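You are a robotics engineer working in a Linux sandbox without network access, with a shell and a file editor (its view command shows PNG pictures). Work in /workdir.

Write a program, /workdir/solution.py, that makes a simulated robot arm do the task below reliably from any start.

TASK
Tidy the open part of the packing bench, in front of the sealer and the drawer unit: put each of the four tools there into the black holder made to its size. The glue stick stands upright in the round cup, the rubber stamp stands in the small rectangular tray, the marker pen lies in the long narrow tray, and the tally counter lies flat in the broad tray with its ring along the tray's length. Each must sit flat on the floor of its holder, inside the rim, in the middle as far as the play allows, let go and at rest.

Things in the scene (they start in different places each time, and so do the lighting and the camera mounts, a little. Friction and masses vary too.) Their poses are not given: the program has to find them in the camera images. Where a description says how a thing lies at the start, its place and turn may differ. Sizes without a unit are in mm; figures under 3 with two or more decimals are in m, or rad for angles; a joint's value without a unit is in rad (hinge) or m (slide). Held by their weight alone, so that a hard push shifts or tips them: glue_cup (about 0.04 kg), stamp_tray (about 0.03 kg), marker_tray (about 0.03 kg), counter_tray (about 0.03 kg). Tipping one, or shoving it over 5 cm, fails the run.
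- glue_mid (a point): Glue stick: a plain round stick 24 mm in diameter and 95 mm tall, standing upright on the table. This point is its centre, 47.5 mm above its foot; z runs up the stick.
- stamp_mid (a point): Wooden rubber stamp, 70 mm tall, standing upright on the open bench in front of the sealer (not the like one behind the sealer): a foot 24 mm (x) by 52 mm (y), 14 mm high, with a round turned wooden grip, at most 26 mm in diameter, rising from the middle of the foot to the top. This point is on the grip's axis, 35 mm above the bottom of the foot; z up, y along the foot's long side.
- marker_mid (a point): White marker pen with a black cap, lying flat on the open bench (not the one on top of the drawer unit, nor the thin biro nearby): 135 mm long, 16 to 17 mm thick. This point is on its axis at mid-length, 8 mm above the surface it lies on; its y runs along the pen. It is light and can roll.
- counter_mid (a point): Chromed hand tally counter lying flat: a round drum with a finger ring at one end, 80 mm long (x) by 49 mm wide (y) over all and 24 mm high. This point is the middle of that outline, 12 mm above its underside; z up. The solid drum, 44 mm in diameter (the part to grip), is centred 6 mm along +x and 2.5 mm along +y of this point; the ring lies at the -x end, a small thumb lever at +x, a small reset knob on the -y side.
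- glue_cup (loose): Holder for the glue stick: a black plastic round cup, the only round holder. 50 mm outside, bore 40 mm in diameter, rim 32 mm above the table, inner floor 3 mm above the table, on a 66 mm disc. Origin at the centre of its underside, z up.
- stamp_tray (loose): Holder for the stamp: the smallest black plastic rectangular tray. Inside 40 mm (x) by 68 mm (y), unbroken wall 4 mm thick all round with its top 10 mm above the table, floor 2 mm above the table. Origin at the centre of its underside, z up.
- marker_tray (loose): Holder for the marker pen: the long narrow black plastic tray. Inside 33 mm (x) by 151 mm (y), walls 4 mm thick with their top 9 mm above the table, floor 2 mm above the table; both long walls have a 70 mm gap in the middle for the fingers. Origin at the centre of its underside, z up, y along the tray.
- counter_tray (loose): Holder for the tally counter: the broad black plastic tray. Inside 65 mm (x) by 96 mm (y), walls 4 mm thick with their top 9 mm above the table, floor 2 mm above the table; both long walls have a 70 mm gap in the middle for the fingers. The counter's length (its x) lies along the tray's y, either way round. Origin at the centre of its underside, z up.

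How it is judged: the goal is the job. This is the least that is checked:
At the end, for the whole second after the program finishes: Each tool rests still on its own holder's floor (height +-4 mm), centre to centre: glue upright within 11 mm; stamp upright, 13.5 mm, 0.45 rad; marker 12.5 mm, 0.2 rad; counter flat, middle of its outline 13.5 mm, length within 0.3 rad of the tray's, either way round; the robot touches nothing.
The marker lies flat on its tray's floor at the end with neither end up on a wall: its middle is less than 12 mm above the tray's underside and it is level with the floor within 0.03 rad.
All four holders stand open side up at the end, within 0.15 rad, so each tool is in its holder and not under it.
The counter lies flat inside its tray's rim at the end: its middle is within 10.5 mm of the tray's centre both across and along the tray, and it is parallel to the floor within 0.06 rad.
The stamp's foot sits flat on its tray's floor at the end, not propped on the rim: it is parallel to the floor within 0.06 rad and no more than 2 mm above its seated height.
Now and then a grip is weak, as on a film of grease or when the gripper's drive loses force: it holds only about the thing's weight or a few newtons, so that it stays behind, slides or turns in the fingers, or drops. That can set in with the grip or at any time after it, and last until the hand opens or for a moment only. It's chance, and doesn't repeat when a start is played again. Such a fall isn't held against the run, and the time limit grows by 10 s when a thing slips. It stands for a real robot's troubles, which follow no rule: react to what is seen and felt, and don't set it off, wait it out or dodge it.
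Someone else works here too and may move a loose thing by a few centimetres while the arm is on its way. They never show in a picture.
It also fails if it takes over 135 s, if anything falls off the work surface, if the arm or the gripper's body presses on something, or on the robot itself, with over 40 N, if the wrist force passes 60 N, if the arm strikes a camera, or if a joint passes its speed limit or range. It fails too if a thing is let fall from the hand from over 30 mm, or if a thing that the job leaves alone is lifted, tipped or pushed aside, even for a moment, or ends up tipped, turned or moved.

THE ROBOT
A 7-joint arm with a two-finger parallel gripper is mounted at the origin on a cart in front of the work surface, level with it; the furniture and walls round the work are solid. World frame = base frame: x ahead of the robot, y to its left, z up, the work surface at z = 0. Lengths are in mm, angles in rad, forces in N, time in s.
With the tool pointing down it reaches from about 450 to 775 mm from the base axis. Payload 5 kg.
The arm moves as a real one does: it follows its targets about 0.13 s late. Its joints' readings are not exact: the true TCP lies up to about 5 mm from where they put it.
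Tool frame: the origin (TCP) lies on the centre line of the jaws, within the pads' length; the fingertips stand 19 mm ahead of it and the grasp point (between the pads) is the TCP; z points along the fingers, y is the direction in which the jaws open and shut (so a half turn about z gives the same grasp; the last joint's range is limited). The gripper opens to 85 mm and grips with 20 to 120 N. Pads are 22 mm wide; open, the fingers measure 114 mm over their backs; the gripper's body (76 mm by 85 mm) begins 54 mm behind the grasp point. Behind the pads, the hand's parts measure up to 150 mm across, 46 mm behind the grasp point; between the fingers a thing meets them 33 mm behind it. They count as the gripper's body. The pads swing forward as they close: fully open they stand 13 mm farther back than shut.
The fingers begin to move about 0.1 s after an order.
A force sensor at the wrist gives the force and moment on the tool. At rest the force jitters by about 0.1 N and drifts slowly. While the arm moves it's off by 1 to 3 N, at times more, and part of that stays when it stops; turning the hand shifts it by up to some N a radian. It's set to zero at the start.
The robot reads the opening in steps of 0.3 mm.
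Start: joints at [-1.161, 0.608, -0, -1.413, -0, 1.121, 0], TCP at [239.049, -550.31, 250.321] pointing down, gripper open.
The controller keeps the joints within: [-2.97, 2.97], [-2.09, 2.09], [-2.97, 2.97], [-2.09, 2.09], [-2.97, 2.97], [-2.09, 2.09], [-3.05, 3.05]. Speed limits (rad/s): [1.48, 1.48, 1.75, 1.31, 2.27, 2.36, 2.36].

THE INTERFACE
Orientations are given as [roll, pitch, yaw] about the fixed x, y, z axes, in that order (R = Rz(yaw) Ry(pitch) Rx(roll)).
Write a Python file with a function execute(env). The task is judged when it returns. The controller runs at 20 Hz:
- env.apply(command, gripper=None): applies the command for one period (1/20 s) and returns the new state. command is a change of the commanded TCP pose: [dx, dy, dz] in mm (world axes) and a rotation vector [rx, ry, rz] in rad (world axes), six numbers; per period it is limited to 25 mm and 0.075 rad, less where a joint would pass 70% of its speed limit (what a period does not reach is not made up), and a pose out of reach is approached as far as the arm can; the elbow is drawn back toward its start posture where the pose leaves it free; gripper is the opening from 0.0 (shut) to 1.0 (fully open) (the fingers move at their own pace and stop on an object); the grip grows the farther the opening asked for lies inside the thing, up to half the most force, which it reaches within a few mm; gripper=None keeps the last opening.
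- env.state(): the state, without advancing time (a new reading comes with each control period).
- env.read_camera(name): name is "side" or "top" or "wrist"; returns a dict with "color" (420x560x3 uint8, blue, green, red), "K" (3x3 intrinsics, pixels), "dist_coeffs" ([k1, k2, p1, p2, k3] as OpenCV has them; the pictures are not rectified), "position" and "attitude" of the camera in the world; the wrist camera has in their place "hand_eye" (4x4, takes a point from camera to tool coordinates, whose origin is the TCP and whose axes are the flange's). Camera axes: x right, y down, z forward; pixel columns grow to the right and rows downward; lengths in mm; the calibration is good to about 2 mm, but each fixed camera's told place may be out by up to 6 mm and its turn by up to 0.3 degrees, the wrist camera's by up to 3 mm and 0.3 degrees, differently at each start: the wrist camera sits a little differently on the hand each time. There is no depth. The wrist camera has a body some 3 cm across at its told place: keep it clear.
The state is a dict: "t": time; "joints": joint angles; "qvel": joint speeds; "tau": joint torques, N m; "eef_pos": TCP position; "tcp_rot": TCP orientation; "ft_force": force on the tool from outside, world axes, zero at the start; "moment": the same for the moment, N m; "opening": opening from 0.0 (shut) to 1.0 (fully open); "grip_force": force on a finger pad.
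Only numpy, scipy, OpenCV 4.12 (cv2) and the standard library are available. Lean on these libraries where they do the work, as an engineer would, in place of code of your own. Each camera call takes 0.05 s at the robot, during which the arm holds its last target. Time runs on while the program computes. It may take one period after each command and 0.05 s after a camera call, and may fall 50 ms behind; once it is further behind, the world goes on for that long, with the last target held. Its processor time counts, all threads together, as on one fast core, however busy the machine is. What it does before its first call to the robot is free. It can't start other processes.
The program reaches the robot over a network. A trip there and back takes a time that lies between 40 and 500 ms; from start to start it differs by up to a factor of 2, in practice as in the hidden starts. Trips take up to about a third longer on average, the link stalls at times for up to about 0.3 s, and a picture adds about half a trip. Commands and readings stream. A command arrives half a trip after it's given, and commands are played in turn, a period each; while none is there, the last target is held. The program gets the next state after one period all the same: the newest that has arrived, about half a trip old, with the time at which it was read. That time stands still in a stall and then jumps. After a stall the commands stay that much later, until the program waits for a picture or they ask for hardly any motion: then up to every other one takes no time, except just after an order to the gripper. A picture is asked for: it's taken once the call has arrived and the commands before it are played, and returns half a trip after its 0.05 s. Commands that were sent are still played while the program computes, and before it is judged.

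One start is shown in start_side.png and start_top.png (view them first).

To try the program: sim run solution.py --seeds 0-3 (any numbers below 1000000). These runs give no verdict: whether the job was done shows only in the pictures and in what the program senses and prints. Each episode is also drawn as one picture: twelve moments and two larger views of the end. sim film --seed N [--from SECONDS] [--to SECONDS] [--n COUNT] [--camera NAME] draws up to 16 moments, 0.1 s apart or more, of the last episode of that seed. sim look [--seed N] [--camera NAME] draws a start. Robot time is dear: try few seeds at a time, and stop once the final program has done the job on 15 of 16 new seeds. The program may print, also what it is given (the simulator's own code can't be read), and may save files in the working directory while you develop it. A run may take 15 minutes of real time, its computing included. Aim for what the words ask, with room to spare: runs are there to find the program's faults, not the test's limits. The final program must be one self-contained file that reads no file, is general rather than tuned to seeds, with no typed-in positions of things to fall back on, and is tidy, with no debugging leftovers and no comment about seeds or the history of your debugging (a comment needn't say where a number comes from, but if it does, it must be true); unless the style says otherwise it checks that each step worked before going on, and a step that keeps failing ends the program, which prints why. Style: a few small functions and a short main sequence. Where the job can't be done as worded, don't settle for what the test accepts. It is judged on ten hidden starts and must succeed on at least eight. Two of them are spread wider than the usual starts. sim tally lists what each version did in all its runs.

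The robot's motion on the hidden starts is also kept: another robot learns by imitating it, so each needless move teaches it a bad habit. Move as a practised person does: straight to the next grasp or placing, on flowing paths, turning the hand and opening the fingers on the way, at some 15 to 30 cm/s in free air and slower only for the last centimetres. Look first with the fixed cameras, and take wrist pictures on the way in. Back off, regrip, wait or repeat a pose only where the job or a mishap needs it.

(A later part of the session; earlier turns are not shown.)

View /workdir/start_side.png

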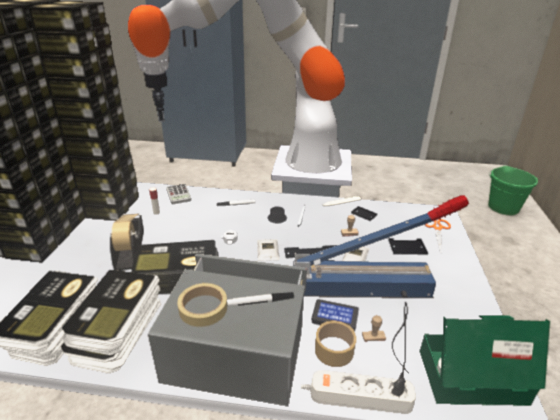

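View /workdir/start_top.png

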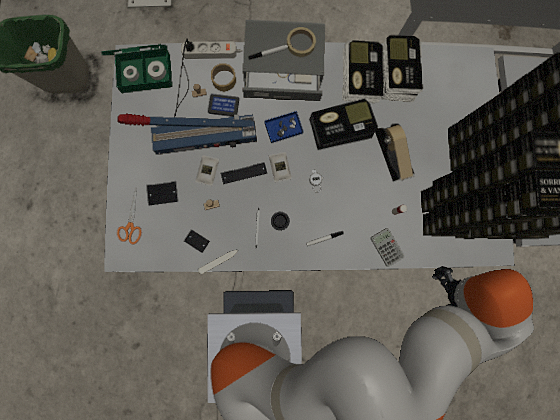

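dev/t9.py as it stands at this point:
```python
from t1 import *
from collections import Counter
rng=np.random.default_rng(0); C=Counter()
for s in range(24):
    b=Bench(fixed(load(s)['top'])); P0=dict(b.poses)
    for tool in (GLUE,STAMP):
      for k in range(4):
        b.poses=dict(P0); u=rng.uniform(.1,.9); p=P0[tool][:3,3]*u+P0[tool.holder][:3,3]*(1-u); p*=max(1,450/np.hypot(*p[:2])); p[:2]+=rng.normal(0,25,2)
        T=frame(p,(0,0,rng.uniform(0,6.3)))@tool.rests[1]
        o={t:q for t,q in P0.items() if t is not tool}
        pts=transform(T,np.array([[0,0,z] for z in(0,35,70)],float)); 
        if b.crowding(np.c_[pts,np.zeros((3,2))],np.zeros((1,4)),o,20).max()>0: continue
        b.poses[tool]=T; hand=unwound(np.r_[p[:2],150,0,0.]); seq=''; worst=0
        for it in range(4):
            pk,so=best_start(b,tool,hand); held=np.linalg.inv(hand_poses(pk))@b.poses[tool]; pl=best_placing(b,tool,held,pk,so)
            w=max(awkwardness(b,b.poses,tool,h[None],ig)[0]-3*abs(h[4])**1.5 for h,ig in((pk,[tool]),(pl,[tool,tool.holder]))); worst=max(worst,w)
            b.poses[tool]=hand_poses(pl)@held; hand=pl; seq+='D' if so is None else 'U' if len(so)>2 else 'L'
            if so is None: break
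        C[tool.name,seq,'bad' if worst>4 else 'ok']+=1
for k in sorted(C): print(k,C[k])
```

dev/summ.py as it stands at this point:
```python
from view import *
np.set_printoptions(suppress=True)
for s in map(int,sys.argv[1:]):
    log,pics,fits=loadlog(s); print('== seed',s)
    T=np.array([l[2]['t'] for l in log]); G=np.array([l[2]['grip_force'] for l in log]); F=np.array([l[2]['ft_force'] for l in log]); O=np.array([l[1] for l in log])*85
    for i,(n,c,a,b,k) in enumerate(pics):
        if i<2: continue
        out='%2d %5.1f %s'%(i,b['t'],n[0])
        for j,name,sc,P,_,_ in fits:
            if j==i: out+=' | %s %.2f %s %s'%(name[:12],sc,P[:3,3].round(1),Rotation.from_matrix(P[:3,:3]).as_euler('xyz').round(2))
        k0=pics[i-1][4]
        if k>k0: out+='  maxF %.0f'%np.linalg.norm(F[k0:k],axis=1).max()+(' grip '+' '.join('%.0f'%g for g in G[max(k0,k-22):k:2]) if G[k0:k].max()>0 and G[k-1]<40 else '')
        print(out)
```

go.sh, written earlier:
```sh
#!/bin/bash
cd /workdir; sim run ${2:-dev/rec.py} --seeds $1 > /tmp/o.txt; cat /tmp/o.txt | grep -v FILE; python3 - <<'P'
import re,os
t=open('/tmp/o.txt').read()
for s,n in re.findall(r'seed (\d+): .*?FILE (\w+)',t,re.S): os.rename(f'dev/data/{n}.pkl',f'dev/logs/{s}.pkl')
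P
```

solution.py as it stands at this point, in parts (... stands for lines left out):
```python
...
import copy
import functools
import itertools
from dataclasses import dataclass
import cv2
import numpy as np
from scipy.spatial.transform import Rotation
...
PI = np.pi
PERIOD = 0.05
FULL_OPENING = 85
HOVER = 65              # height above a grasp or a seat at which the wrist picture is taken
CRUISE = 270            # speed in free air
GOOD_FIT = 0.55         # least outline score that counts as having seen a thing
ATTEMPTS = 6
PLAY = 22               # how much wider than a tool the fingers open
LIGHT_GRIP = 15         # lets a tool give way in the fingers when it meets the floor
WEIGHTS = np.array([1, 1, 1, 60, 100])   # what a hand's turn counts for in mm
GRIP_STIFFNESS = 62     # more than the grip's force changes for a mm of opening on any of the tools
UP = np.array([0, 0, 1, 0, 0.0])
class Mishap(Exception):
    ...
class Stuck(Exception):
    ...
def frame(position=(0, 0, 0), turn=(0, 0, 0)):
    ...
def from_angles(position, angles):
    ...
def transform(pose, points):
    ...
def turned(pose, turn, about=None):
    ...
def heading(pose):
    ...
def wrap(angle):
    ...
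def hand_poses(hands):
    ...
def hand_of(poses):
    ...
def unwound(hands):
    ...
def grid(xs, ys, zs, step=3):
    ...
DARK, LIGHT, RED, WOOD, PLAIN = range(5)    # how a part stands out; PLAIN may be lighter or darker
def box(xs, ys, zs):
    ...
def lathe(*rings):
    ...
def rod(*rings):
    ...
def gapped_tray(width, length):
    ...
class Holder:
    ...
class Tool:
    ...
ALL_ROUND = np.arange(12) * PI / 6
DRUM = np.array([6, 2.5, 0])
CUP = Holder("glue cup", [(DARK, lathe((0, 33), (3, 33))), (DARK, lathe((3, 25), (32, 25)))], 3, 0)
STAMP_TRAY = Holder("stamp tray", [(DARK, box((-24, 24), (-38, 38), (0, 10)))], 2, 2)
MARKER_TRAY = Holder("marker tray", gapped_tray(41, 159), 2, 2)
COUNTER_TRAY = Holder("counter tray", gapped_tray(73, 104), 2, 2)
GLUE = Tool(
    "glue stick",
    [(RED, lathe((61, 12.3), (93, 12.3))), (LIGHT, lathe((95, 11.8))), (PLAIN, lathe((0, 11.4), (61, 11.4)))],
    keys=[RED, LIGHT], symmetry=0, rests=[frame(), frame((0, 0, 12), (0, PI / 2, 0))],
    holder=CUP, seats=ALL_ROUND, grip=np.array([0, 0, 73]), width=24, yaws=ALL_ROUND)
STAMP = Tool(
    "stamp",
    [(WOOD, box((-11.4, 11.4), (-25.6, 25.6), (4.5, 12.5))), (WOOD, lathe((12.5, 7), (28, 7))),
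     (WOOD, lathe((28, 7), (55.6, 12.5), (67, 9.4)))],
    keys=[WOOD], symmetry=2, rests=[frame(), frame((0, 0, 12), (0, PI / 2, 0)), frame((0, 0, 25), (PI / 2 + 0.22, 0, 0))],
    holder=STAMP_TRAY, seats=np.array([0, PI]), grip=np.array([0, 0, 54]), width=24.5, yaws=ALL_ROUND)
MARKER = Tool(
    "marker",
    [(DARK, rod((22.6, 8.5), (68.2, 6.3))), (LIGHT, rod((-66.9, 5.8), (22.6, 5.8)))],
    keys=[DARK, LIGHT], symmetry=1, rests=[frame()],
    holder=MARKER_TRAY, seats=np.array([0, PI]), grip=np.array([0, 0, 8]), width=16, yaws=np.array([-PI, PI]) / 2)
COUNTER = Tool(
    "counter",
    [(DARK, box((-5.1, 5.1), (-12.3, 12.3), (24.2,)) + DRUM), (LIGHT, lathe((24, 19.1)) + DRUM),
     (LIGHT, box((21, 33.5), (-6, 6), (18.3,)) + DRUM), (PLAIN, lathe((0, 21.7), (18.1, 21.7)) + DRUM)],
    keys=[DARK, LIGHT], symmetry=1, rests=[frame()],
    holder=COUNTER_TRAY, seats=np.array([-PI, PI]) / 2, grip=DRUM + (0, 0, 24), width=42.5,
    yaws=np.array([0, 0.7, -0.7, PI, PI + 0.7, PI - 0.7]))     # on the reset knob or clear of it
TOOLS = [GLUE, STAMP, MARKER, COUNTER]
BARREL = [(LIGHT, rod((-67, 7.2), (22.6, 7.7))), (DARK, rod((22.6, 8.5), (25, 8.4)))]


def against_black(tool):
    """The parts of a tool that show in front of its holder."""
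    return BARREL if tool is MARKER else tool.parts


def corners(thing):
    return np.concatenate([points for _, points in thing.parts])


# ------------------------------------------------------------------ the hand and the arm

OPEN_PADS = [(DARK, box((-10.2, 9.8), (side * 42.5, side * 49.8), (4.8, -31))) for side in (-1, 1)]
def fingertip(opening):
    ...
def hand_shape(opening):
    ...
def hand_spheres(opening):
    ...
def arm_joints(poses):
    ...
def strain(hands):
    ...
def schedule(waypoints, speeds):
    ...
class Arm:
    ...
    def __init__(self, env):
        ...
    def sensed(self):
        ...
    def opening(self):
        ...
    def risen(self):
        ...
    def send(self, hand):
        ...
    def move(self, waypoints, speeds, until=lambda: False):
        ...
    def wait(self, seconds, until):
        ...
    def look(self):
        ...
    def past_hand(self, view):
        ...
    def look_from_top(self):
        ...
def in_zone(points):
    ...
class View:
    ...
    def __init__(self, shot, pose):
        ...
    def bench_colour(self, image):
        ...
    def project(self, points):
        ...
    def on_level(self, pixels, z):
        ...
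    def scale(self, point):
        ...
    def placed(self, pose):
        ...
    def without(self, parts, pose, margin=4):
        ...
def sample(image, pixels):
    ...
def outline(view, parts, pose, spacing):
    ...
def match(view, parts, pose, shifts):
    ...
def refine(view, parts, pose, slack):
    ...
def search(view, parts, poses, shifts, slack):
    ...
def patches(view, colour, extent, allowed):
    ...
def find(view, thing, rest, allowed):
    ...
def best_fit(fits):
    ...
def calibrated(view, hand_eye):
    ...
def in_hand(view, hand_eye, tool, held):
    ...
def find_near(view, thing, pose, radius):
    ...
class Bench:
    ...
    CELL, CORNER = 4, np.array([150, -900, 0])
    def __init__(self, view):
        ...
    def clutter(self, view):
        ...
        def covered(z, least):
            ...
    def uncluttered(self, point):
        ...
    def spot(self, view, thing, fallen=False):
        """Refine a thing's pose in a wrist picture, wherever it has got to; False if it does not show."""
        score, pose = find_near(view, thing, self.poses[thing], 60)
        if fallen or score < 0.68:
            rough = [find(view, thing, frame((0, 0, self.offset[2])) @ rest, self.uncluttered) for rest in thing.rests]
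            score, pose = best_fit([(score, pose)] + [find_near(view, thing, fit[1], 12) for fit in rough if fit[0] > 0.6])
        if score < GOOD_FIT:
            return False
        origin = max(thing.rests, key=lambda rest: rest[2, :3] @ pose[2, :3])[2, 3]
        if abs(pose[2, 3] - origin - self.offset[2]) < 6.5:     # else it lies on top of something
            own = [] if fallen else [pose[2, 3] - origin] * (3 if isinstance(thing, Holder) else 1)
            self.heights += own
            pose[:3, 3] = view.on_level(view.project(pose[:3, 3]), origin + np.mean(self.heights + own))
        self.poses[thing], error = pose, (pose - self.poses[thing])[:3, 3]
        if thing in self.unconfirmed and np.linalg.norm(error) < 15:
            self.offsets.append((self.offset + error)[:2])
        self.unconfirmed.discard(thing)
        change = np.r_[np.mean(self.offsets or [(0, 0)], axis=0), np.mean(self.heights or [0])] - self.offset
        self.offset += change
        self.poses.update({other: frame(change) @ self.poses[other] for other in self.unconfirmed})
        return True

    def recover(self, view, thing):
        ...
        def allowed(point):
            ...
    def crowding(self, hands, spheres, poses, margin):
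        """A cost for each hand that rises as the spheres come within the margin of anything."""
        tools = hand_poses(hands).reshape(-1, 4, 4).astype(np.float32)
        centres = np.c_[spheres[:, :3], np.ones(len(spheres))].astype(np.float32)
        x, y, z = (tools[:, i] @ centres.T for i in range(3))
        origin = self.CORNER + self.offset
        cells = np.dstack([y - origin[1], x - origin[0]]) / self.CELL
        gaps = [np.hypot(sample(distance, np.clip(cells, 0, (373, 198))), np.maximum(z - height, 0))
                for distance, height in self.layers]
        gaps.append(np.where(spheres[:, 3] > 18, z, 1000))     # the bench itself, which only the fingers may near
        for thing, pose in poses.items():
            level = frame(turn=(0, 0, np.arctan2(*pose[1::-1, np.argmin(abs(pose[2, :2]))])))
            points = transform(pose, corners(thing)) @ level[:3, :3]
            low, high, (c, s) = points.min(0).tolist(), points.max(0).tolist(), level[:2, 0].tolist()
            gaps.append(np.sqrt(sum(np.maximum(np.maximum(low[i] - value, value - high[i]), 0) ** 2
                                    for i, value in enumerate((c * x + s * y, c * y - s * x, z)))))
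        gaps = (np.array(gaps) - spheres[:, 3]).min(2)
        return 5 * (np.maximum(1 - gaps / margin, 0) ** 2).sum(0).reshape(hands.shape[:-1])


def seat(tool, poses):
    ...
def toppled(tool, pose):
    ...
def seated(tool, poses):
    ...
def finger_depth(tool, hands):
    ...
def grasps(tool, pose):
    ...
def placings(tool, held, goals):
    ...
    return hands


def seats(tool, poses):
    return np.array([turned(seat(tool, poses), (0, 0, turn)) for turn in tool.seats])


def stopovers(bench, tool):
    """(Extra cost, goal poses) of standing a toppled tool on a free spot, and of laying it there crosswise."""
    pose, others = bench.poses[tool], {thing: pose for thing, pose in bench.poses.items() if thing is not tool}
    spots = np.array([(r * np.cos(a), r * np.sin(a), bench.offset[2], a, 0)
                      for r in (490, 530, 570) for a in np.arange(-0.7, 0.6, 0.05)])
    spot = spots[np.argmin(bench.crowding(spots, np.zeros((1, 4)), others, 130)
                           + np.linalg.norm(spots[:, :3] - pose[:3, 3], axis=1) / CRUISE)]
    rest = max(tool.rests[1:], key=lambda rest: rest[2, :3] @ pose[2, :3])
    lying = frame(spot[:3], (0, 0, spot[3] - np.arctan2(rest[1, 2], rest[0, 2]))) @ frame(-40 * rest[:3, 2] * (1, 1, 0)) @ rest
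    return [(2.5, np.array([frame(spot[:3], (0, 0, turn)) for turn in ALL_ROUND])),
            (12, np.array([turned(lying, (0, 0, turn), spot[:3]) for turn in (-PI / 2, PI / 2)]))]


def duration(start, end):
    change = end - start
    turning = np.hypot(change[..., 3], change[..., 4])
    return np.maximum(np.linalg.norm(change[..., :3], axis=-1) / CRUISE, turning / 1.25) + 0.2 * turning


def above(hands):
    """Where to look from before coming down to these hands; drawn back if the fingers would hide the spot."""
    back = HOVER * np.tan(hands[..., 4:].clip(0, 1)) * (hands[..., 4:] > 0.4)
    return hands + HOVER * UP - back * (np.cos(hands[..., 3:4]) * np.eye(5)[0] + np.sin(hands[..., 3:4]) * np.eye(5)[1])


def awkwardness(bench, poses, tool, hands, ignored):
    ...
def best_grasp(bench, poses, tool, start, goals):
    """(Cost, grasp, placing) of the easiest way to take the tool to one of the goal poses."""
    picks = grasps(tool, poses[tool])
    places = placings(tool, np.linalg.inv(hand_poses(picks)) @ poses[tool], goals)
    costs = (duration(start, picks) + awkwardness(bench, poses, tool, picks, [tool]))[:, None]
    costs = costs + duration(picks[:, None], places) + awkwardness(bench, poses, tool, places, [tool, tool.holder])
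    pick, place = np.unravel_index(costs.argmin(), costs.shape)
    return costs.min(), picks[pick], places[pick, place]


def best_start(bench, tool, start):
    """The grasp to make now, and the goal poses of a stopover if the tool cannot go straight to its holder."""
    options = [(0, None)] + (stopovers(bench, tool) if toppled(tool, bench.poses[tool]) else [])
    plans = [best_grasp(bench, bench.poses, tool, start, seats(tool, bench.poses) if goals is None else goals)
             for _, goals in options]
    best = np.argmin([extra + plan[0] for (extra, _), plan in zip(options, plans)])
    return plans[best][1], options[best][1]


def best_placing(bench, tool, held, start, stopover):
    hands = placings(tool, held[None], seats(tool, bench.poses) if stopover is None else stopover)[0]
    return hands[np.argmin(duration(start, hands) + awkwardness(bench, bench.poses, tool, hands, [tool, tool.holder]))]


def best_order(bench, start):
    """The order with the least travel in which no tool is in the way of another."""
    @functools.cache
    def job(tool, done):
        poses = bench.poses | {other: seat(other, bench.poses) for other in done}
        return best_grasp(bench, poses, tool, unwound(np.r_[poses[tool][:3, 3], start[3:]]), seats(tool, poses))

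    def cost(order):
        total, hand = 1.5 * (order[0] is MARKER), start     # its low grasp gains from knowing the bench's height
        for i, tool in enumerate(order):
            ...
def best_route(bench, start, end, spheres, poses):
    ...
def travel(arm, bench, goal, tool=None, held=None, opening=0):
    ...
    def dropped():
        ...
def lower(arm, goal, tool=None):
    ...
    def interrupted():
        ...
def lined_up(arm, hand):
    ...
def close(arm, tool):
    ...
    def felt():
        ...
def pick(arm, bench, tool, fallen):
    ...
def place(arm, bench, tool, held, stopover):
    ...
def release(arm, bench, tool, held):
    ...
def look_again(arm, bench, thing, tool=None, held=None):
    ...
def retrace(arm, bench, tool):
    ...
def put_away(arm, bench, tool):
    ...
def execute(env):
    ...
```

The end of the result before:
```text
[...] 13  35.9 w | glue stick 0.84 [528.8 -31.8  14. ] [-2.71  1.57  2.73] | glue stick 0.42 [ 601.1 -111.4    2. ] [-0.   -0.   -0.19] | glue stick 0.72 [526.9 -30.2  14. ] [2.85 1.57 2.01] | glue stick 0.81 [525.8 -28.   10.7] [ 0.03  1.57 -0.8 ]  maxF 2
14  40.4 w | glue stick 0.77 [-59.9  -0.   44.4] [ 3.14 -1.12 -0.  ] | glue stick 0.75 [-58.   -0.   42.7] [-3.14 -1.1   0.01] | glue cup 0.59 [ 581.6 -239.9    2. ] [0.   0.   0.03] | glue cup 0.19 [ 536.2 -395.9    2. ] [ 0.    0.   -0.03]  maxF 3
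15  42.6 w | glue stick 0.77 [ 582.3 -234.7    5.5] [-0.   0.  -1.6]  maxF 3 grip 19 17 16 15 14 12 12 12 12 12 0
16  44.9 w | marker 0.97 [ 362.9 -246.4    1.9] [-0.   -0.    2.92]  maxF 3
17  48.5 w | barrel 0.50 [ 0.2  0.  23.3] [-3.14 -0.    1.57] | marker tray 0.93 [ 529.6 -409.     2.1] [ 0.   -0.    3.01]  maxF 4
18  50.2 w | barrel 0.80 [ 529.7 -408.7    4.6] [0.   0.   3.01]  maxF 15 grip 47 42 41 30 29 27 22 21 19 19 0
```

```bash
cd /workdir/dev; python3 view.py 7 "[15,16,18,20,21,22]" >/dev/null; cp /tmp/m0.png /tmp/a.png; python3 view.py 8 "[4,5,7,13,14,15]" > /dev/null; python3 -c "
import cv2,numpy as np
cv2.imwrite('/tmp/m0.png',np.vstack([cv2.imread('/tmp/a.png'),cv2.imread('/tmp/m0.png')]))"
```

View /tmp/m0.png

View /workdir/pics/film_44_8.png

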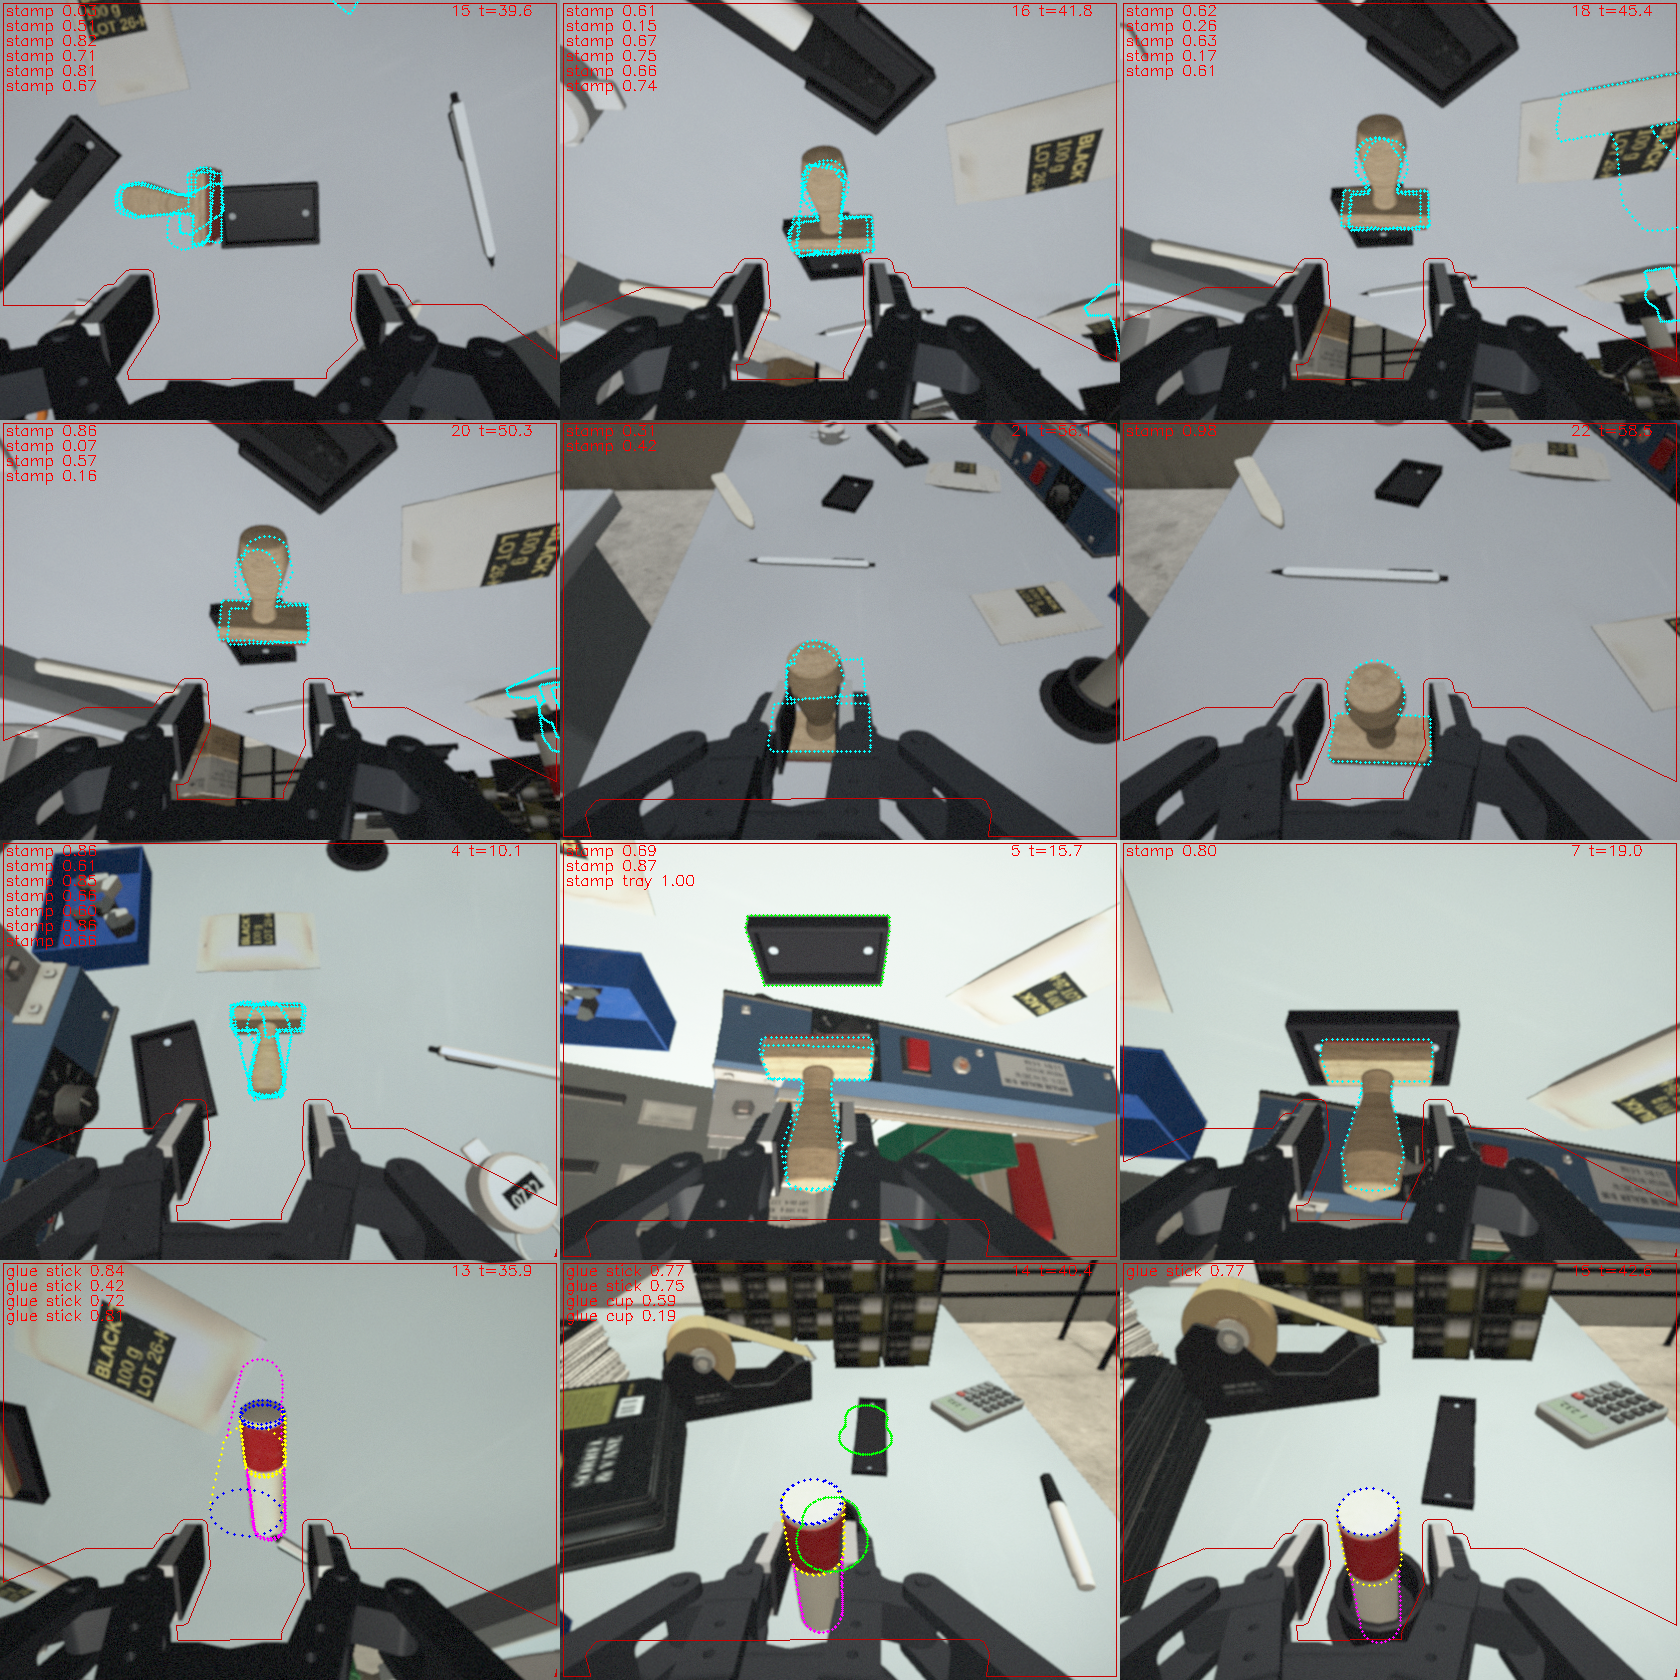

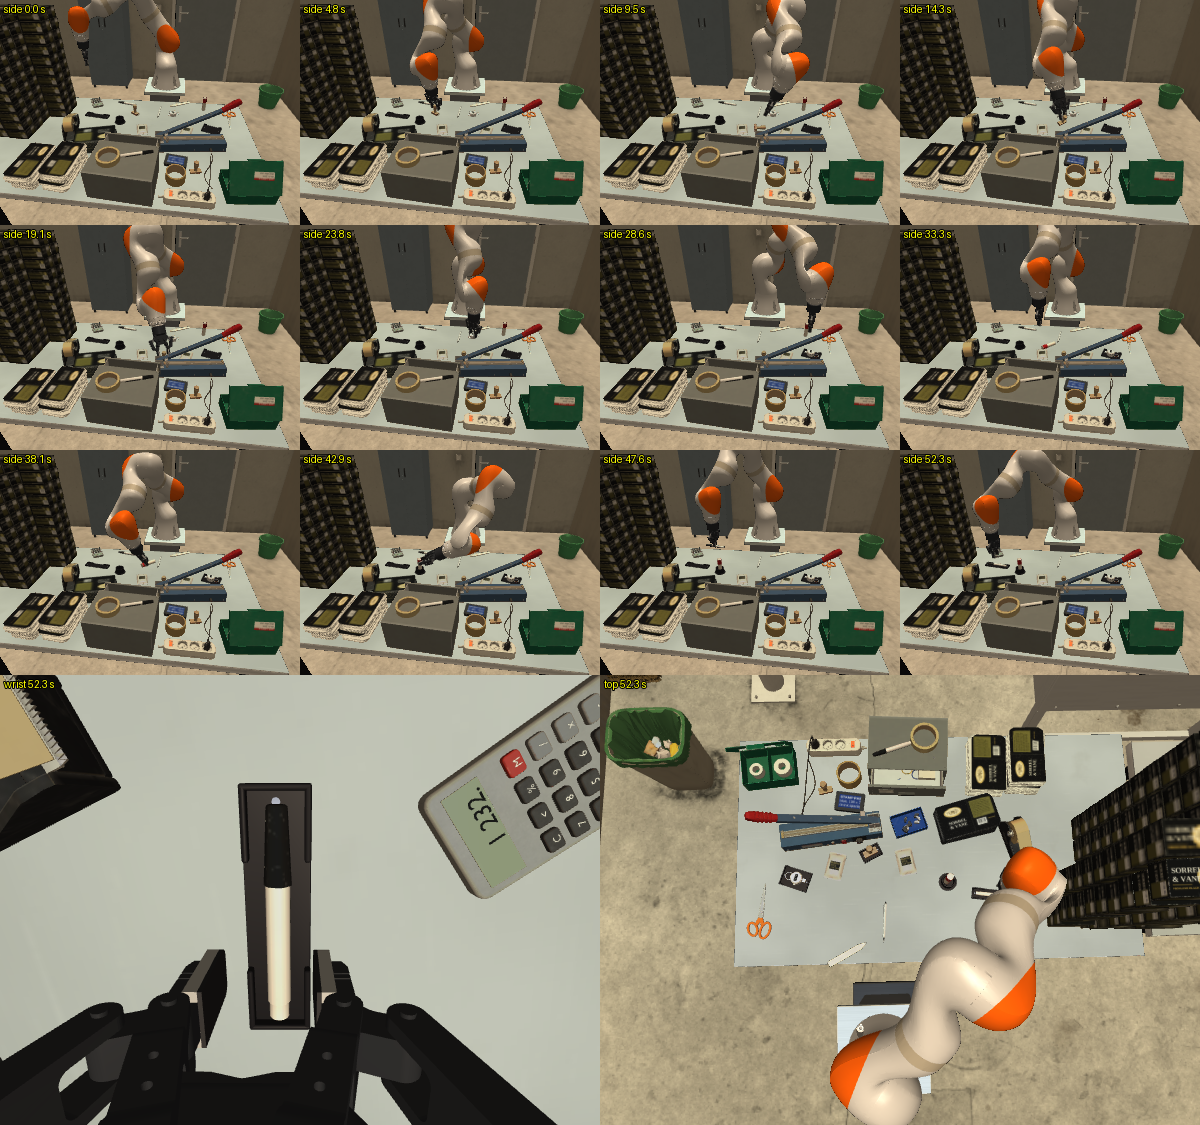

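```bash
cd /workdir; python3 - <<'E'
s=open('solution.py').read()
def rep(a,b,n=1):
    global s
    assert s.count(a)==n,(s.count(a),a); s=s.replace(a,b)
a=s.index("def stopovers("); b=s.index("def duration(")
s=s[:a]+'''def stopovers(bench, tool):
    """The goal poses that stand a toppled tool on a free spot, and those that lay it there across the arm."""
    pose, others = bench.poses[tool], {thing: pose for thing, pose in bench.poses.items() if thing is not tool}
    spots = np.array([(r * np.cos(a), r * np.sin(a), bench.offset[2], a, 0)
                      for r in (490, 530, 570) for a in np.arange(-0.7, 0.6, 0.05)])
    spot = spots[np.argmin(bench.crowding(spots, np.zeros((1, 4)), others, 130)
                           + np.linalg.norm(spots[:, :3] - pose[:3, 3], axis=1) / CRUISE)]
    rest = nearest_rest(tool, pose)
    lying = frame(turn=(0, 0, -np.arctan2(rest[1, 2], rest[0, 2]))) @ rest
    return (np.array([frame(spot[:3], (0, 0, turn)) for turn in ALL_ROUND]),
            np.array([frame(spot[:3], (0, 0, spot[3] + turn)) @ frame((-40, 0, 0)) @ lying for turn in (-PI / 2, PI / 2)]))


'''+s[b:]
rep("        origin = max(thing.rests, key=lambda rest: rest[2, :3] @ pose[2, :3])[2, 3]\n","        origin = nearest_rest(thing, pose)[2, 3]\n")
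rep('''def corners(thing):''','''def nearest_rest(thing, pose):
    return max(thing.rests, key=lambda rest: abs(rest[2, :2]) @ abs(pose[2, :2]) + rest[2, 2] * pose[2, 2])


def corners(thing):''')
a=s.index("def best_start("); b=s.index("def best_placing(")
s=s[:a]+'''def best_start(bench, tool, start):
    """The grasp to make now, and the goal poses of a stopover if the tool cannot go straight to its holder."""
    def plan(goals, pose=bench.poses[tool], hand=start):
        return best_grasp(bench, bench.poses | {tool: pose}, tool, hand, goals)

    seated_poses = seats(tool, bench.poses)
    options = [(plan(seated_poses), 0, None)]
    if toppled(tool, bench.poses[tool]):
        standing, lying = stopovers(bench, tool)
        options.append((plan(standing), 3, standing))
        for goals in lying[:, None]:
            first = plan(goals)
            rest = min(plan(seated_poses, goals[0], first[2])[0], plan(standing, goals[0], first[2])[0] + 3)
            options.append((first, rest + 1, goals))
    (_, hand, _), _, stopover = min(options, key=lambda option: option[0][0] + option[1])
    return hand, stopover


'''+s[b:]
rep('''    pick, place = np.unravel_index(costs.argmin()''','''    costs += 30 * ((picks[:, 4:] < -SLANT) | (places[..., 4] > SLANT))     # the camera would get a poor view
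    pick, place = np.unravel_index(costs.argmin()''')
rep("(hands[..., 4:] > 0.4)","(hands[..., 4:] > SLANT)")
rep("UP = np","SLANT = 0.4             # tilts beyond this are only for setting up a toppled tool\nUP = np")
rep('''            low, high, (c, s) = points.min(0).tolist(), points.max(0).tolist(), level[:2, 0].tolist()
''','''            doubt = (25, 25, 0) if thing in self.unconfirmed and pose is self.poses[thing] and points[:, 2].max() > 50 else 0
            low, high, (c, s) = (points.min(0) - doubt).tolist(), (points.max(0) + doubt).tolist(), level[:2, 0].tolist()
''')
open('solution.py','w').write(s)
E
cd dev; python3 t9.py; cd ..; dev/go.sh 9-14; cd dev; python3 summ.py 9 10 11 12 13 14 | cut -c1-260
```

```text
('glue stick', 'D', 'bad') 1
('glue stick', 'D', 'ok') 12
('glue stick', 'LD', 'bad') 4
('glue stick', 'LD', 'ok') 17
('stamp', 'D', 'ok') 11
('stamp', 'LD', 'bad') 3
('stamp', 'LD', 'ok') 18
('stamp', 'LUD', 'ok') 4
('stamp', 'UD', 'ok') 8
seed 9: ran (34.15 s, 1.08 s of it while the program computed)
  peaks (forces smoothed over 0.04 s; joint_speed as a share of its limit): {'wrist_N': 5.67, 'joint_speed': 0.56}; upsets: ['glue was moved 22 mm at 9.6 s']
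  printed:
seed 10: ran (36.53 s, 1.02 s of it while the program computed)
  peaks (forces smoothed over 0.04 s; joint_speed as a share of its limit): {'wrist_N': 3.77, 'joint_speed': 0.5}
  printed:
seed 11: ran (36.48 s, 1.18 s of it while the program computed)
  peaks (forces smoothed over 0.04 s; joint_speed as a share of its limit): {'wrist_N': 28.98, 'joint_speed': 0.56}
  printed:
seed 12: ran (33.78 s, 1.33 s of it while the program computed)
  peaks (forces smoothed over 0.04 s; joint_speed as a share of its limit): {'wrist_N': 5.71, 'joint_speed': 0.56}
  printed:
seed 13: ran (34.41 s, 0.7 s of it while the program computed)
  peaks (forces smoothed over 0.04 s; joint_speed as a share of its limit): {'wrist_N': 4.82, 'joint_speed': 0.56}; upsets: ['glue was moved 32 mm at 1.7 s']
  printed:
seed 14: ran (36.28 s, 0.88 s of it while the program computed)
  peaks (forces smoothed over 0.04 s; joint_speed as a share of its limit): {'wrist_N': 5.9, 'joint_speed': 0.56}
  printed:
seed 9 drawn, picture: /workdir/pics/film_50_9.png
seed 10 drawn, picture: /workdir/pics/film_50_10.png
seed 11 drawn, picture: /workdir/pics/film_50_11.png
seed 12 drawn, picture: /workdir/pics/film_50_12.png
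seed 13 drawn, picture: /workdir/pics/film_50_13.png
seed 14 drawn, picture: /workdir/pics/film_50_14.png
6 run
== seed 9
 2   3.0 w | stamp 1.00 [ 541.1 -366.8    2. ] [-0.    0.    1.39]  maxF 3
 3   6.4 w | stamp 0.84 [-0.8 -0.  54. ] [-3.14 -0.   -2.58] | stamp 0.88 [ 0.3 -0.  51.4] [-3.13  0.01 -2.58] | stamp tray 0.96 [ 423.1 -197.8    1.2] [-0.  -0.  -2.7]  maxF 3
 4   8.1 w | stamp 0.99 [ 423.  -198.1    3.7] [-0.   -0.    0.46]  maxF 2 grip 36 36 35 25 24 23 22 21 18 17 0
 5  10.4 w | glue stick 0.88 [526.6  56.2   1.4] [ 0.   -0.   -0.03]  maxF 3
 6  14.1 w | glue stick 0.89 [13. -0. 72.] [ 2.99 -0.08 -2.09] | glue stick 0.89 [10.9 -0.  72.7] [ 3.01 -0.07 -2.08] | glue cup 0.98 [646.9 269.5   1.4] [0.   0.   0.03]  maxF 5
 7  15.7 w | glue stick 0.85 [647.2 270.    4.9] [ 0.   -0.    0.04]  maxF 6 grip 30 18 16 14 12 10 10 10 10 11 0
 8  18.1 w | marker 0.98 [331.  329.6   1.5] [ 0.   -0.   -3.02]  maxF 2
 9  22.6 w | barrel 0.64 [-0.2  0.  23.3] [-3.14 -0.    1.57] | marker tray 0.93 [478.4 -98.    2.1] [ 0.  -0.  -2.7]  maxF 5
10  24.3 w | barrel 0.81 [478.5 -98.2   4.5] [ 0.   0.  -2.7]  maxF 2 grip 37 36 32 26 25 24 22 18 17 17 0
11  26.6 w | counter 0.93 [650.9  59.2   2.1] [ 0.   -0.    0.32]  maxF 2
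12  30.2 w | counter 0.85 [ 6.2  2.  24. ] [-3.14  0.   -2.46] | counter 0.85 [ 5.6  2.  24.4] [-3.12  0.02 -2.45] | counter tray 0.96 [ 603.4 -218.4    2.1] [-0.    0.    2.54]  maxF 6
13  31.9 w | counter 0.79 [ 603.1 -218.2    4.7] [-0.   -0.    0.94]  maxF 2 grip 51 39 38 29 25 24 23 19 17 16 0
== seed 10
 2   3.5 w | counter 0.94 [ 563.7 -240.4    1.2] [ 0.   -0.   -0.15]  maxF 4
 3   7.8 w | counter 0.92 [-6.7 -2.  24. ] [3.14 0.   0.67] | counter 0.96 [-6.4 -2.  22.1] [ 3.11 -0.04  0.68] | counter tray 0.96 [548.  153.5   1.8] [-0.    0.   -2.74]  maxF 4
 4   9.4 w | counter 0.91 [548.3 152.2   4.3] [-0.    0.   -1.17]  maxF 2 grip 39 37 36 25 23 22 20 17 16 15 0
 5  11.6 w | stamp 0.95 [381.5 286.9   1.5] [-0.   -0.    2.26]  maxF 3
 6  16.6 w | stamp 0.87 [ 0.1 -0.  54. ] [-3.14  0.   -2.59] | stamp 0.89 [ 0.1 -0.  52. ] [-3.13  0.03 -2.58] | stamp tray 0.96 [ 517.  -338.1    1.7] [-0.   -0.   -2.42]  maxF 4
 7  18.3 w | stamp 0.99 [ 517.3 -337.7    4.2] [-0.   -0.    0.73]  maxF 2 grip 37 36 35 25 24 23 22 21 18 17 0
 8  20.8 w | glue stick 0.84 [658.1  24.5   1.6] [ 0.   -0.   -0.04]  maxF 2
 9  24.3 w | glue stick 0.91 [ 0.5 -0.  73. ] [-3.14  0.   -2.1 ] | glue stick 0.90 [-1.2 -0.  72.8] [-3.12  0.01 -2.07] | glue cup 0.98 [ 459.3 -166.6    1.7] [-0. -0.  0.]  maxF 3
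10  26.0 w | glue stick 0.90 [ 458.7 -167.     5.2] [ 0.   -0.    0.09]  maxF 2 grip 22 18 16 13 11 10 10 10 10 10 0
11  28.4 w | marker 0.96 [419.8 136.3   1.6] [ 0.   -0.   -3.05]  maxF 3
12  32.7 w | barrel 0.45 [ 0.1  0.  23.3] [-3.14 -0.    1.57] | marker tray 0.93 [ 361.3 -246.7    1.8] [ 0.   -0.   -2.79]  maxF 4
13  34.4 w | barrel 0.78 [ 361.3 -246.7    4.3] [ 0.    0.   -2.79]  maxF 1 grip 38 36 35 27 25 24 23 22 18 17 0
== seed 11
 2   3.7 w | stamp 0.99 [449.5 -79.9  -0.8] [ 0.   -0.    0.14]  maxF 3
 3   7.5 w | stamp 0.81 [-0.2 -0.  54. ] [-3.14  0.   -2.1 ] | stamp 0.80 [-0.2 -0.  53.9] [-3.14  0.   -2.1 ] | stamp tray 0.96 [ 656.3 -217.5    1.3] [-0.   -0.    2.39]  maxF 4
 4   9.2 w | stamp 0.94 [ 655.8 -217.5    3.8] [ 0.   -0.   -0.75]  maxF 2 grip 35 34 26 23 23 21 20 17 16 15 0
 5  11.7 w | marker 1.00 [ 527.5 -486.8    1.3] [ 0.  -0.  -2.9]  maxF 4
 6  17.4 w | barrel 0.61 [-4.6  0.  24.5] [ 2.97 -0.    1.57] | marker tray 0.86 [561.1 296.3   1.3] [-0.   -0.    2.75]  maxF 5
 7  19.1 w | barrel 0.81 [560.7 295.9   3.8] [-0.    0.    2.77]  maxF 2 grip 38 37 32 27 25 22 20 18 18 18 0
 8  21.3 w | counter 0.84 [400.9 300.1   1.4] [ 0.    0.   -0.47]  maxF 2
 9  25.6 w | counter 0.94 [-3.9  2.5 24. ] [ 3.14 -0.    0.02] | counter 0.89 [-5.4  2.5 25.8] [ 3.14 -0.02  0.01] | counter tray 0.94 [619.8  33.    1.6] [-0.    0.   -3.12]  maxF 10
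10  27.1 w | counter 0.91 [620.6  34.7   4.2] [-0.    0.   -1.55]  maxF 32 grip 33 31 24 21 20 17 16 15 16 15 0
11  28.9 w | glue stick 0.82 [531.5 101.4   1.5] [0.   0.   0.02]  maxF 3
12  32.6 w | glue stick 0.84 [ 0.2  0.  73. ] [-3.14 -0.   -1.57] | glue stick 0.87 [-1.3  0.  72.9] [-3.12 -0.   -1.6 ] | glue cup 0.98 [ 397.5 -204.9    1.4] [ 0.   -0.    0.07]  maxF 5 grip 5 5 5 5 5 5 5 5 5 5 5
13  34.1 w | glue stick 0.82 [ 396.9 -205.4    4.8] [0.   0.   0.14]  maxF 2 grip 5 5 5 5 5 5 5 5 5 5 0
== seed 12
 2   3.3 w | glue stick 0.81 [ 549.1 -416.2    1.7] [ 0.   -0.   -0.09]  maxF 3
 3   7.0 w | glue stick 0.86 [ 0.1 -0.  73. ] [-3.14 -0.   -1.06] | glue stick 0.86 [-0.7 -0.  72.2] [-3.13 -0.01 -0.96] | glue cup 0.98 [ 472.7 -110.4    1.7] [ 0.  0. -0.]  maxF 6
 4   8.6 w | glue stick 0.80 [ 472.7 -111.6    5.1] [ 0.    0.   -0.02]  maxF 1 grip 39 18 16 14 12 9 9 9 9 9 0
 5  10.7 w | marker 0.97 [654.3  52.2   1.9] [ 0.   -0.   -2.64]  maxF 3
 6  14.9 w | barrel 0.58 [ 0.1  0.  23.3] [-3.14 -0.    1.57] | marker tray 0.93 [ 429.  -245.     2.2] [ 0.   -0.    2.74]  maxF 3
 7  16.5 w | barrel 0.83 [ 429.7 -246.     4.7] [0.   0.   2.75]  maxF 2 grip 41 37 32 26 25 23 20 18 17 15 0
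 8  18.5 w | stamp 1.00 [ 644.8 -286.7    2. ] [-0.   -0.    0.71]  maxF 3
 9  23.1 w | stamp 0.77 [-0.9 -0.  54. ] [-3.14  0.   -3.14] | stamp 0.80 [-0.4  0.  51.7] [ 3.14  0.05 -3.14] | stamp tray 0.95 [606.5 296.8   2.4] [-0.   -0.    2.63]  maxF 4
10  24.6 w | stamp 0.93 [606.7 296.8   4.9] [ 0.   -0.    2.64]  maxF 2 grip 44 38 36 26 24 23 19 18 17 16 0
11  26.3 w | counter 0.90 [540.4 222.8   2.5] [0.   0.   0.43]  maxF 3
12  30.0 w | counter 0.85 [-5.5  2.5 24. ] [ 3.14 -0.   -0.01] | counter 0.87 [-4.6  2.5 21.9] [-3.14 -0.02  0.  ] | counter tray 0.95 [438.  165.8   2.4] [ 0.    0.   -3.08]  maxF 6
13  31.6 w | counter 0.88 [437.5 166.2   4.9] [-0.    0.    1.62]  maxF 2 grip 41 37 31 23 21 19 18 15 13 12 0
== seed 13
 2   2.5 w | counter 0.90 [ 496.6 -500.6    1.9] [-0.   -0.   -0.25]  maxF 3
 3   7.4 w | counter 0.98 [-7.4  5.8 23.1] [-3.03 -0.13 -0.7 ] | counter 1.00 [-7.3  5.8 21.5] [-3.01 -0.15 -0.69] | counter tray 0.95 [516.6  95.8   1.9] [ 0.   0.  -2.7]  maxF 5
 4   9.0 w | counter 0.99 [516.5  95.7   4.5] [ 0.   -0.   -1.16]  maxF 2 grip 41 37 32 25 23 21 20 16 15 14 0
 5  10.7 w | marker 0.98 [564.4 261.8   2. ] [ 0.   -0.   -3.07]  maxF 2
 6  14.4 w | barrel 0.70 [ 0.2  0.  23.3] [-3.14 -0.    1.57] | marker tray 0.93 [604.6  20.6   2.5] [ 0.   -0.    2.62]  maxF 4
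 7  15.9 w | barrel 0.81 [604.3  20.2   5. ] [0.   0.   2.62]  maxF 2 grip 43 37 32 26 25 23 22 18 17 16 0
 8  18.2 w | stamp 1.00 [ 584.4 -285.     2.4] [-0.    0.    0.19]  maxF 4
 9  21.5 w | stamp 0.83 [-1.3 -0.  54. ] [-3.14 -0.   -2.11] | stamp 0.82 [-1.4 -0.  52.5] [-3.12  0.01 -2.09] | stamp tray 0.96 [ 460.  -153.8    2.1] [ 0.   -0.    2.76]  maxF 5
10  23.4 w | stamp 0.99 [ 460.  -154.2    4.6] [ 0.  -0.  -0.4]  maxF 2 grip 34 34 32 31 30 24 22 21 20 19 0
11  25.1 w | glue stick 0.81 [ 407.5 -295.3    2.1] [ 0.   -0.   -0.07]  maxF 5
12  25.9 w | glue stick 0.84 [ 407.3 -295.7    1.9] [ 0.   -0.   -0.01]  maxF 2
13  30.8 w | glue stick 0.81 [-0.3 -0.  73. ] [-3.14  0.   -2.11] | glue stick 0.84 [-2.  -0.  73.4] [-3.13  0.01 -2.13] | glue cup 0.98 [405.4 309.1   2. ] [ 0.  0. -0.]  maxF 7
14  32.3 w | glue stick 0.84 [405.6 308.3   5.5] [-0.   -0.    0.57]  maxF 2 grip 30 18 16 13 11 11 11 11 11 11 0
== seed 14
 2   4.0 w | glue stick 0.90 [564.7  33.6   0.7] [-0.   -0.    0.08]  maxF 3
 3   8.7 w | glue stick 0.85 [12.4  0.  72. ] [-2.99  0.08  1.07] | glue stick 0.86 [11.5  0.  72.1] [-3.    0.08  1.07] | glue cup 0.98 [ 441.5 -534.6    1.6] [-0.   -0.    0.03]  maxF 4
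 4  10.3 w | glue stick 0.75 [ 441.5 -532.8    5.1] [-0.   -0.    0.56]  maxF 2 grip 23 18 16 14 11 10 10 10 10 10 0
 5  14.3 w | stamp 0.95 [404.6 206.7   1. ] [-0.    0.   -0.12]  maxF 3
 6  18.0 w | stamp 0.87 [ 9.6 -0.  53.2] [-2.99 -0.08  2.09] | stamp 0.86 [ 9.7 -0.  50.7] [-3.03 -0.07  2.09] | stamp tray 0.96 [655.6 281.    1.6] [-0.   -0.   -2.57]  maxF 3
 7  19.5 w | stamp 0.95 [656.  280.7   4.1] [-0.   -0.    0.57]  maxF 3 grip 35 35 31 25 23 22 21 18 17 16 0
 8  21.8 w | marker 0.94 [644.5  43.1   1.3] [-0.    0.   -2.74]  maxF 5
 9  25.7 w | barrel 0.73 [ 0.1  0.  23.3] [ 3.14  0.   -1.57] | marker tray 0.94 [ 405.3 -223.8    1.9] [-0.    0.   -2.91]  maxF 3
10  27.3 w | barrel 0.82 [ 405.2 -223.8    4.4] [ 0.   -0.   -2.91]  maxF 2 grip 40 38 32 26 24 23 20 18 17 6 0
11  29.1 w | counter 0.96 [ 514.  -143.5    1.5] [-0.    0.    0.93]  maxF 2
12  32.5 w | counter 0.85 [-3. -2. 24.] [3.14 0.   0.72] | counter 0.95 [-7.6 -2.  31. ] [ 3.12 -0.03  0.7 ] | counter tray 0.96 [ 605.7 -327.4    1.9] [-0.    0.    2.53]  maxF 5
13  34.1 w | counter 0.90 [ 605.2 -327.4    4.4] [-0.   -0.    0.93]  maxF 6 grip 42 35 34 25 23 21 20 19 16 4 0
```

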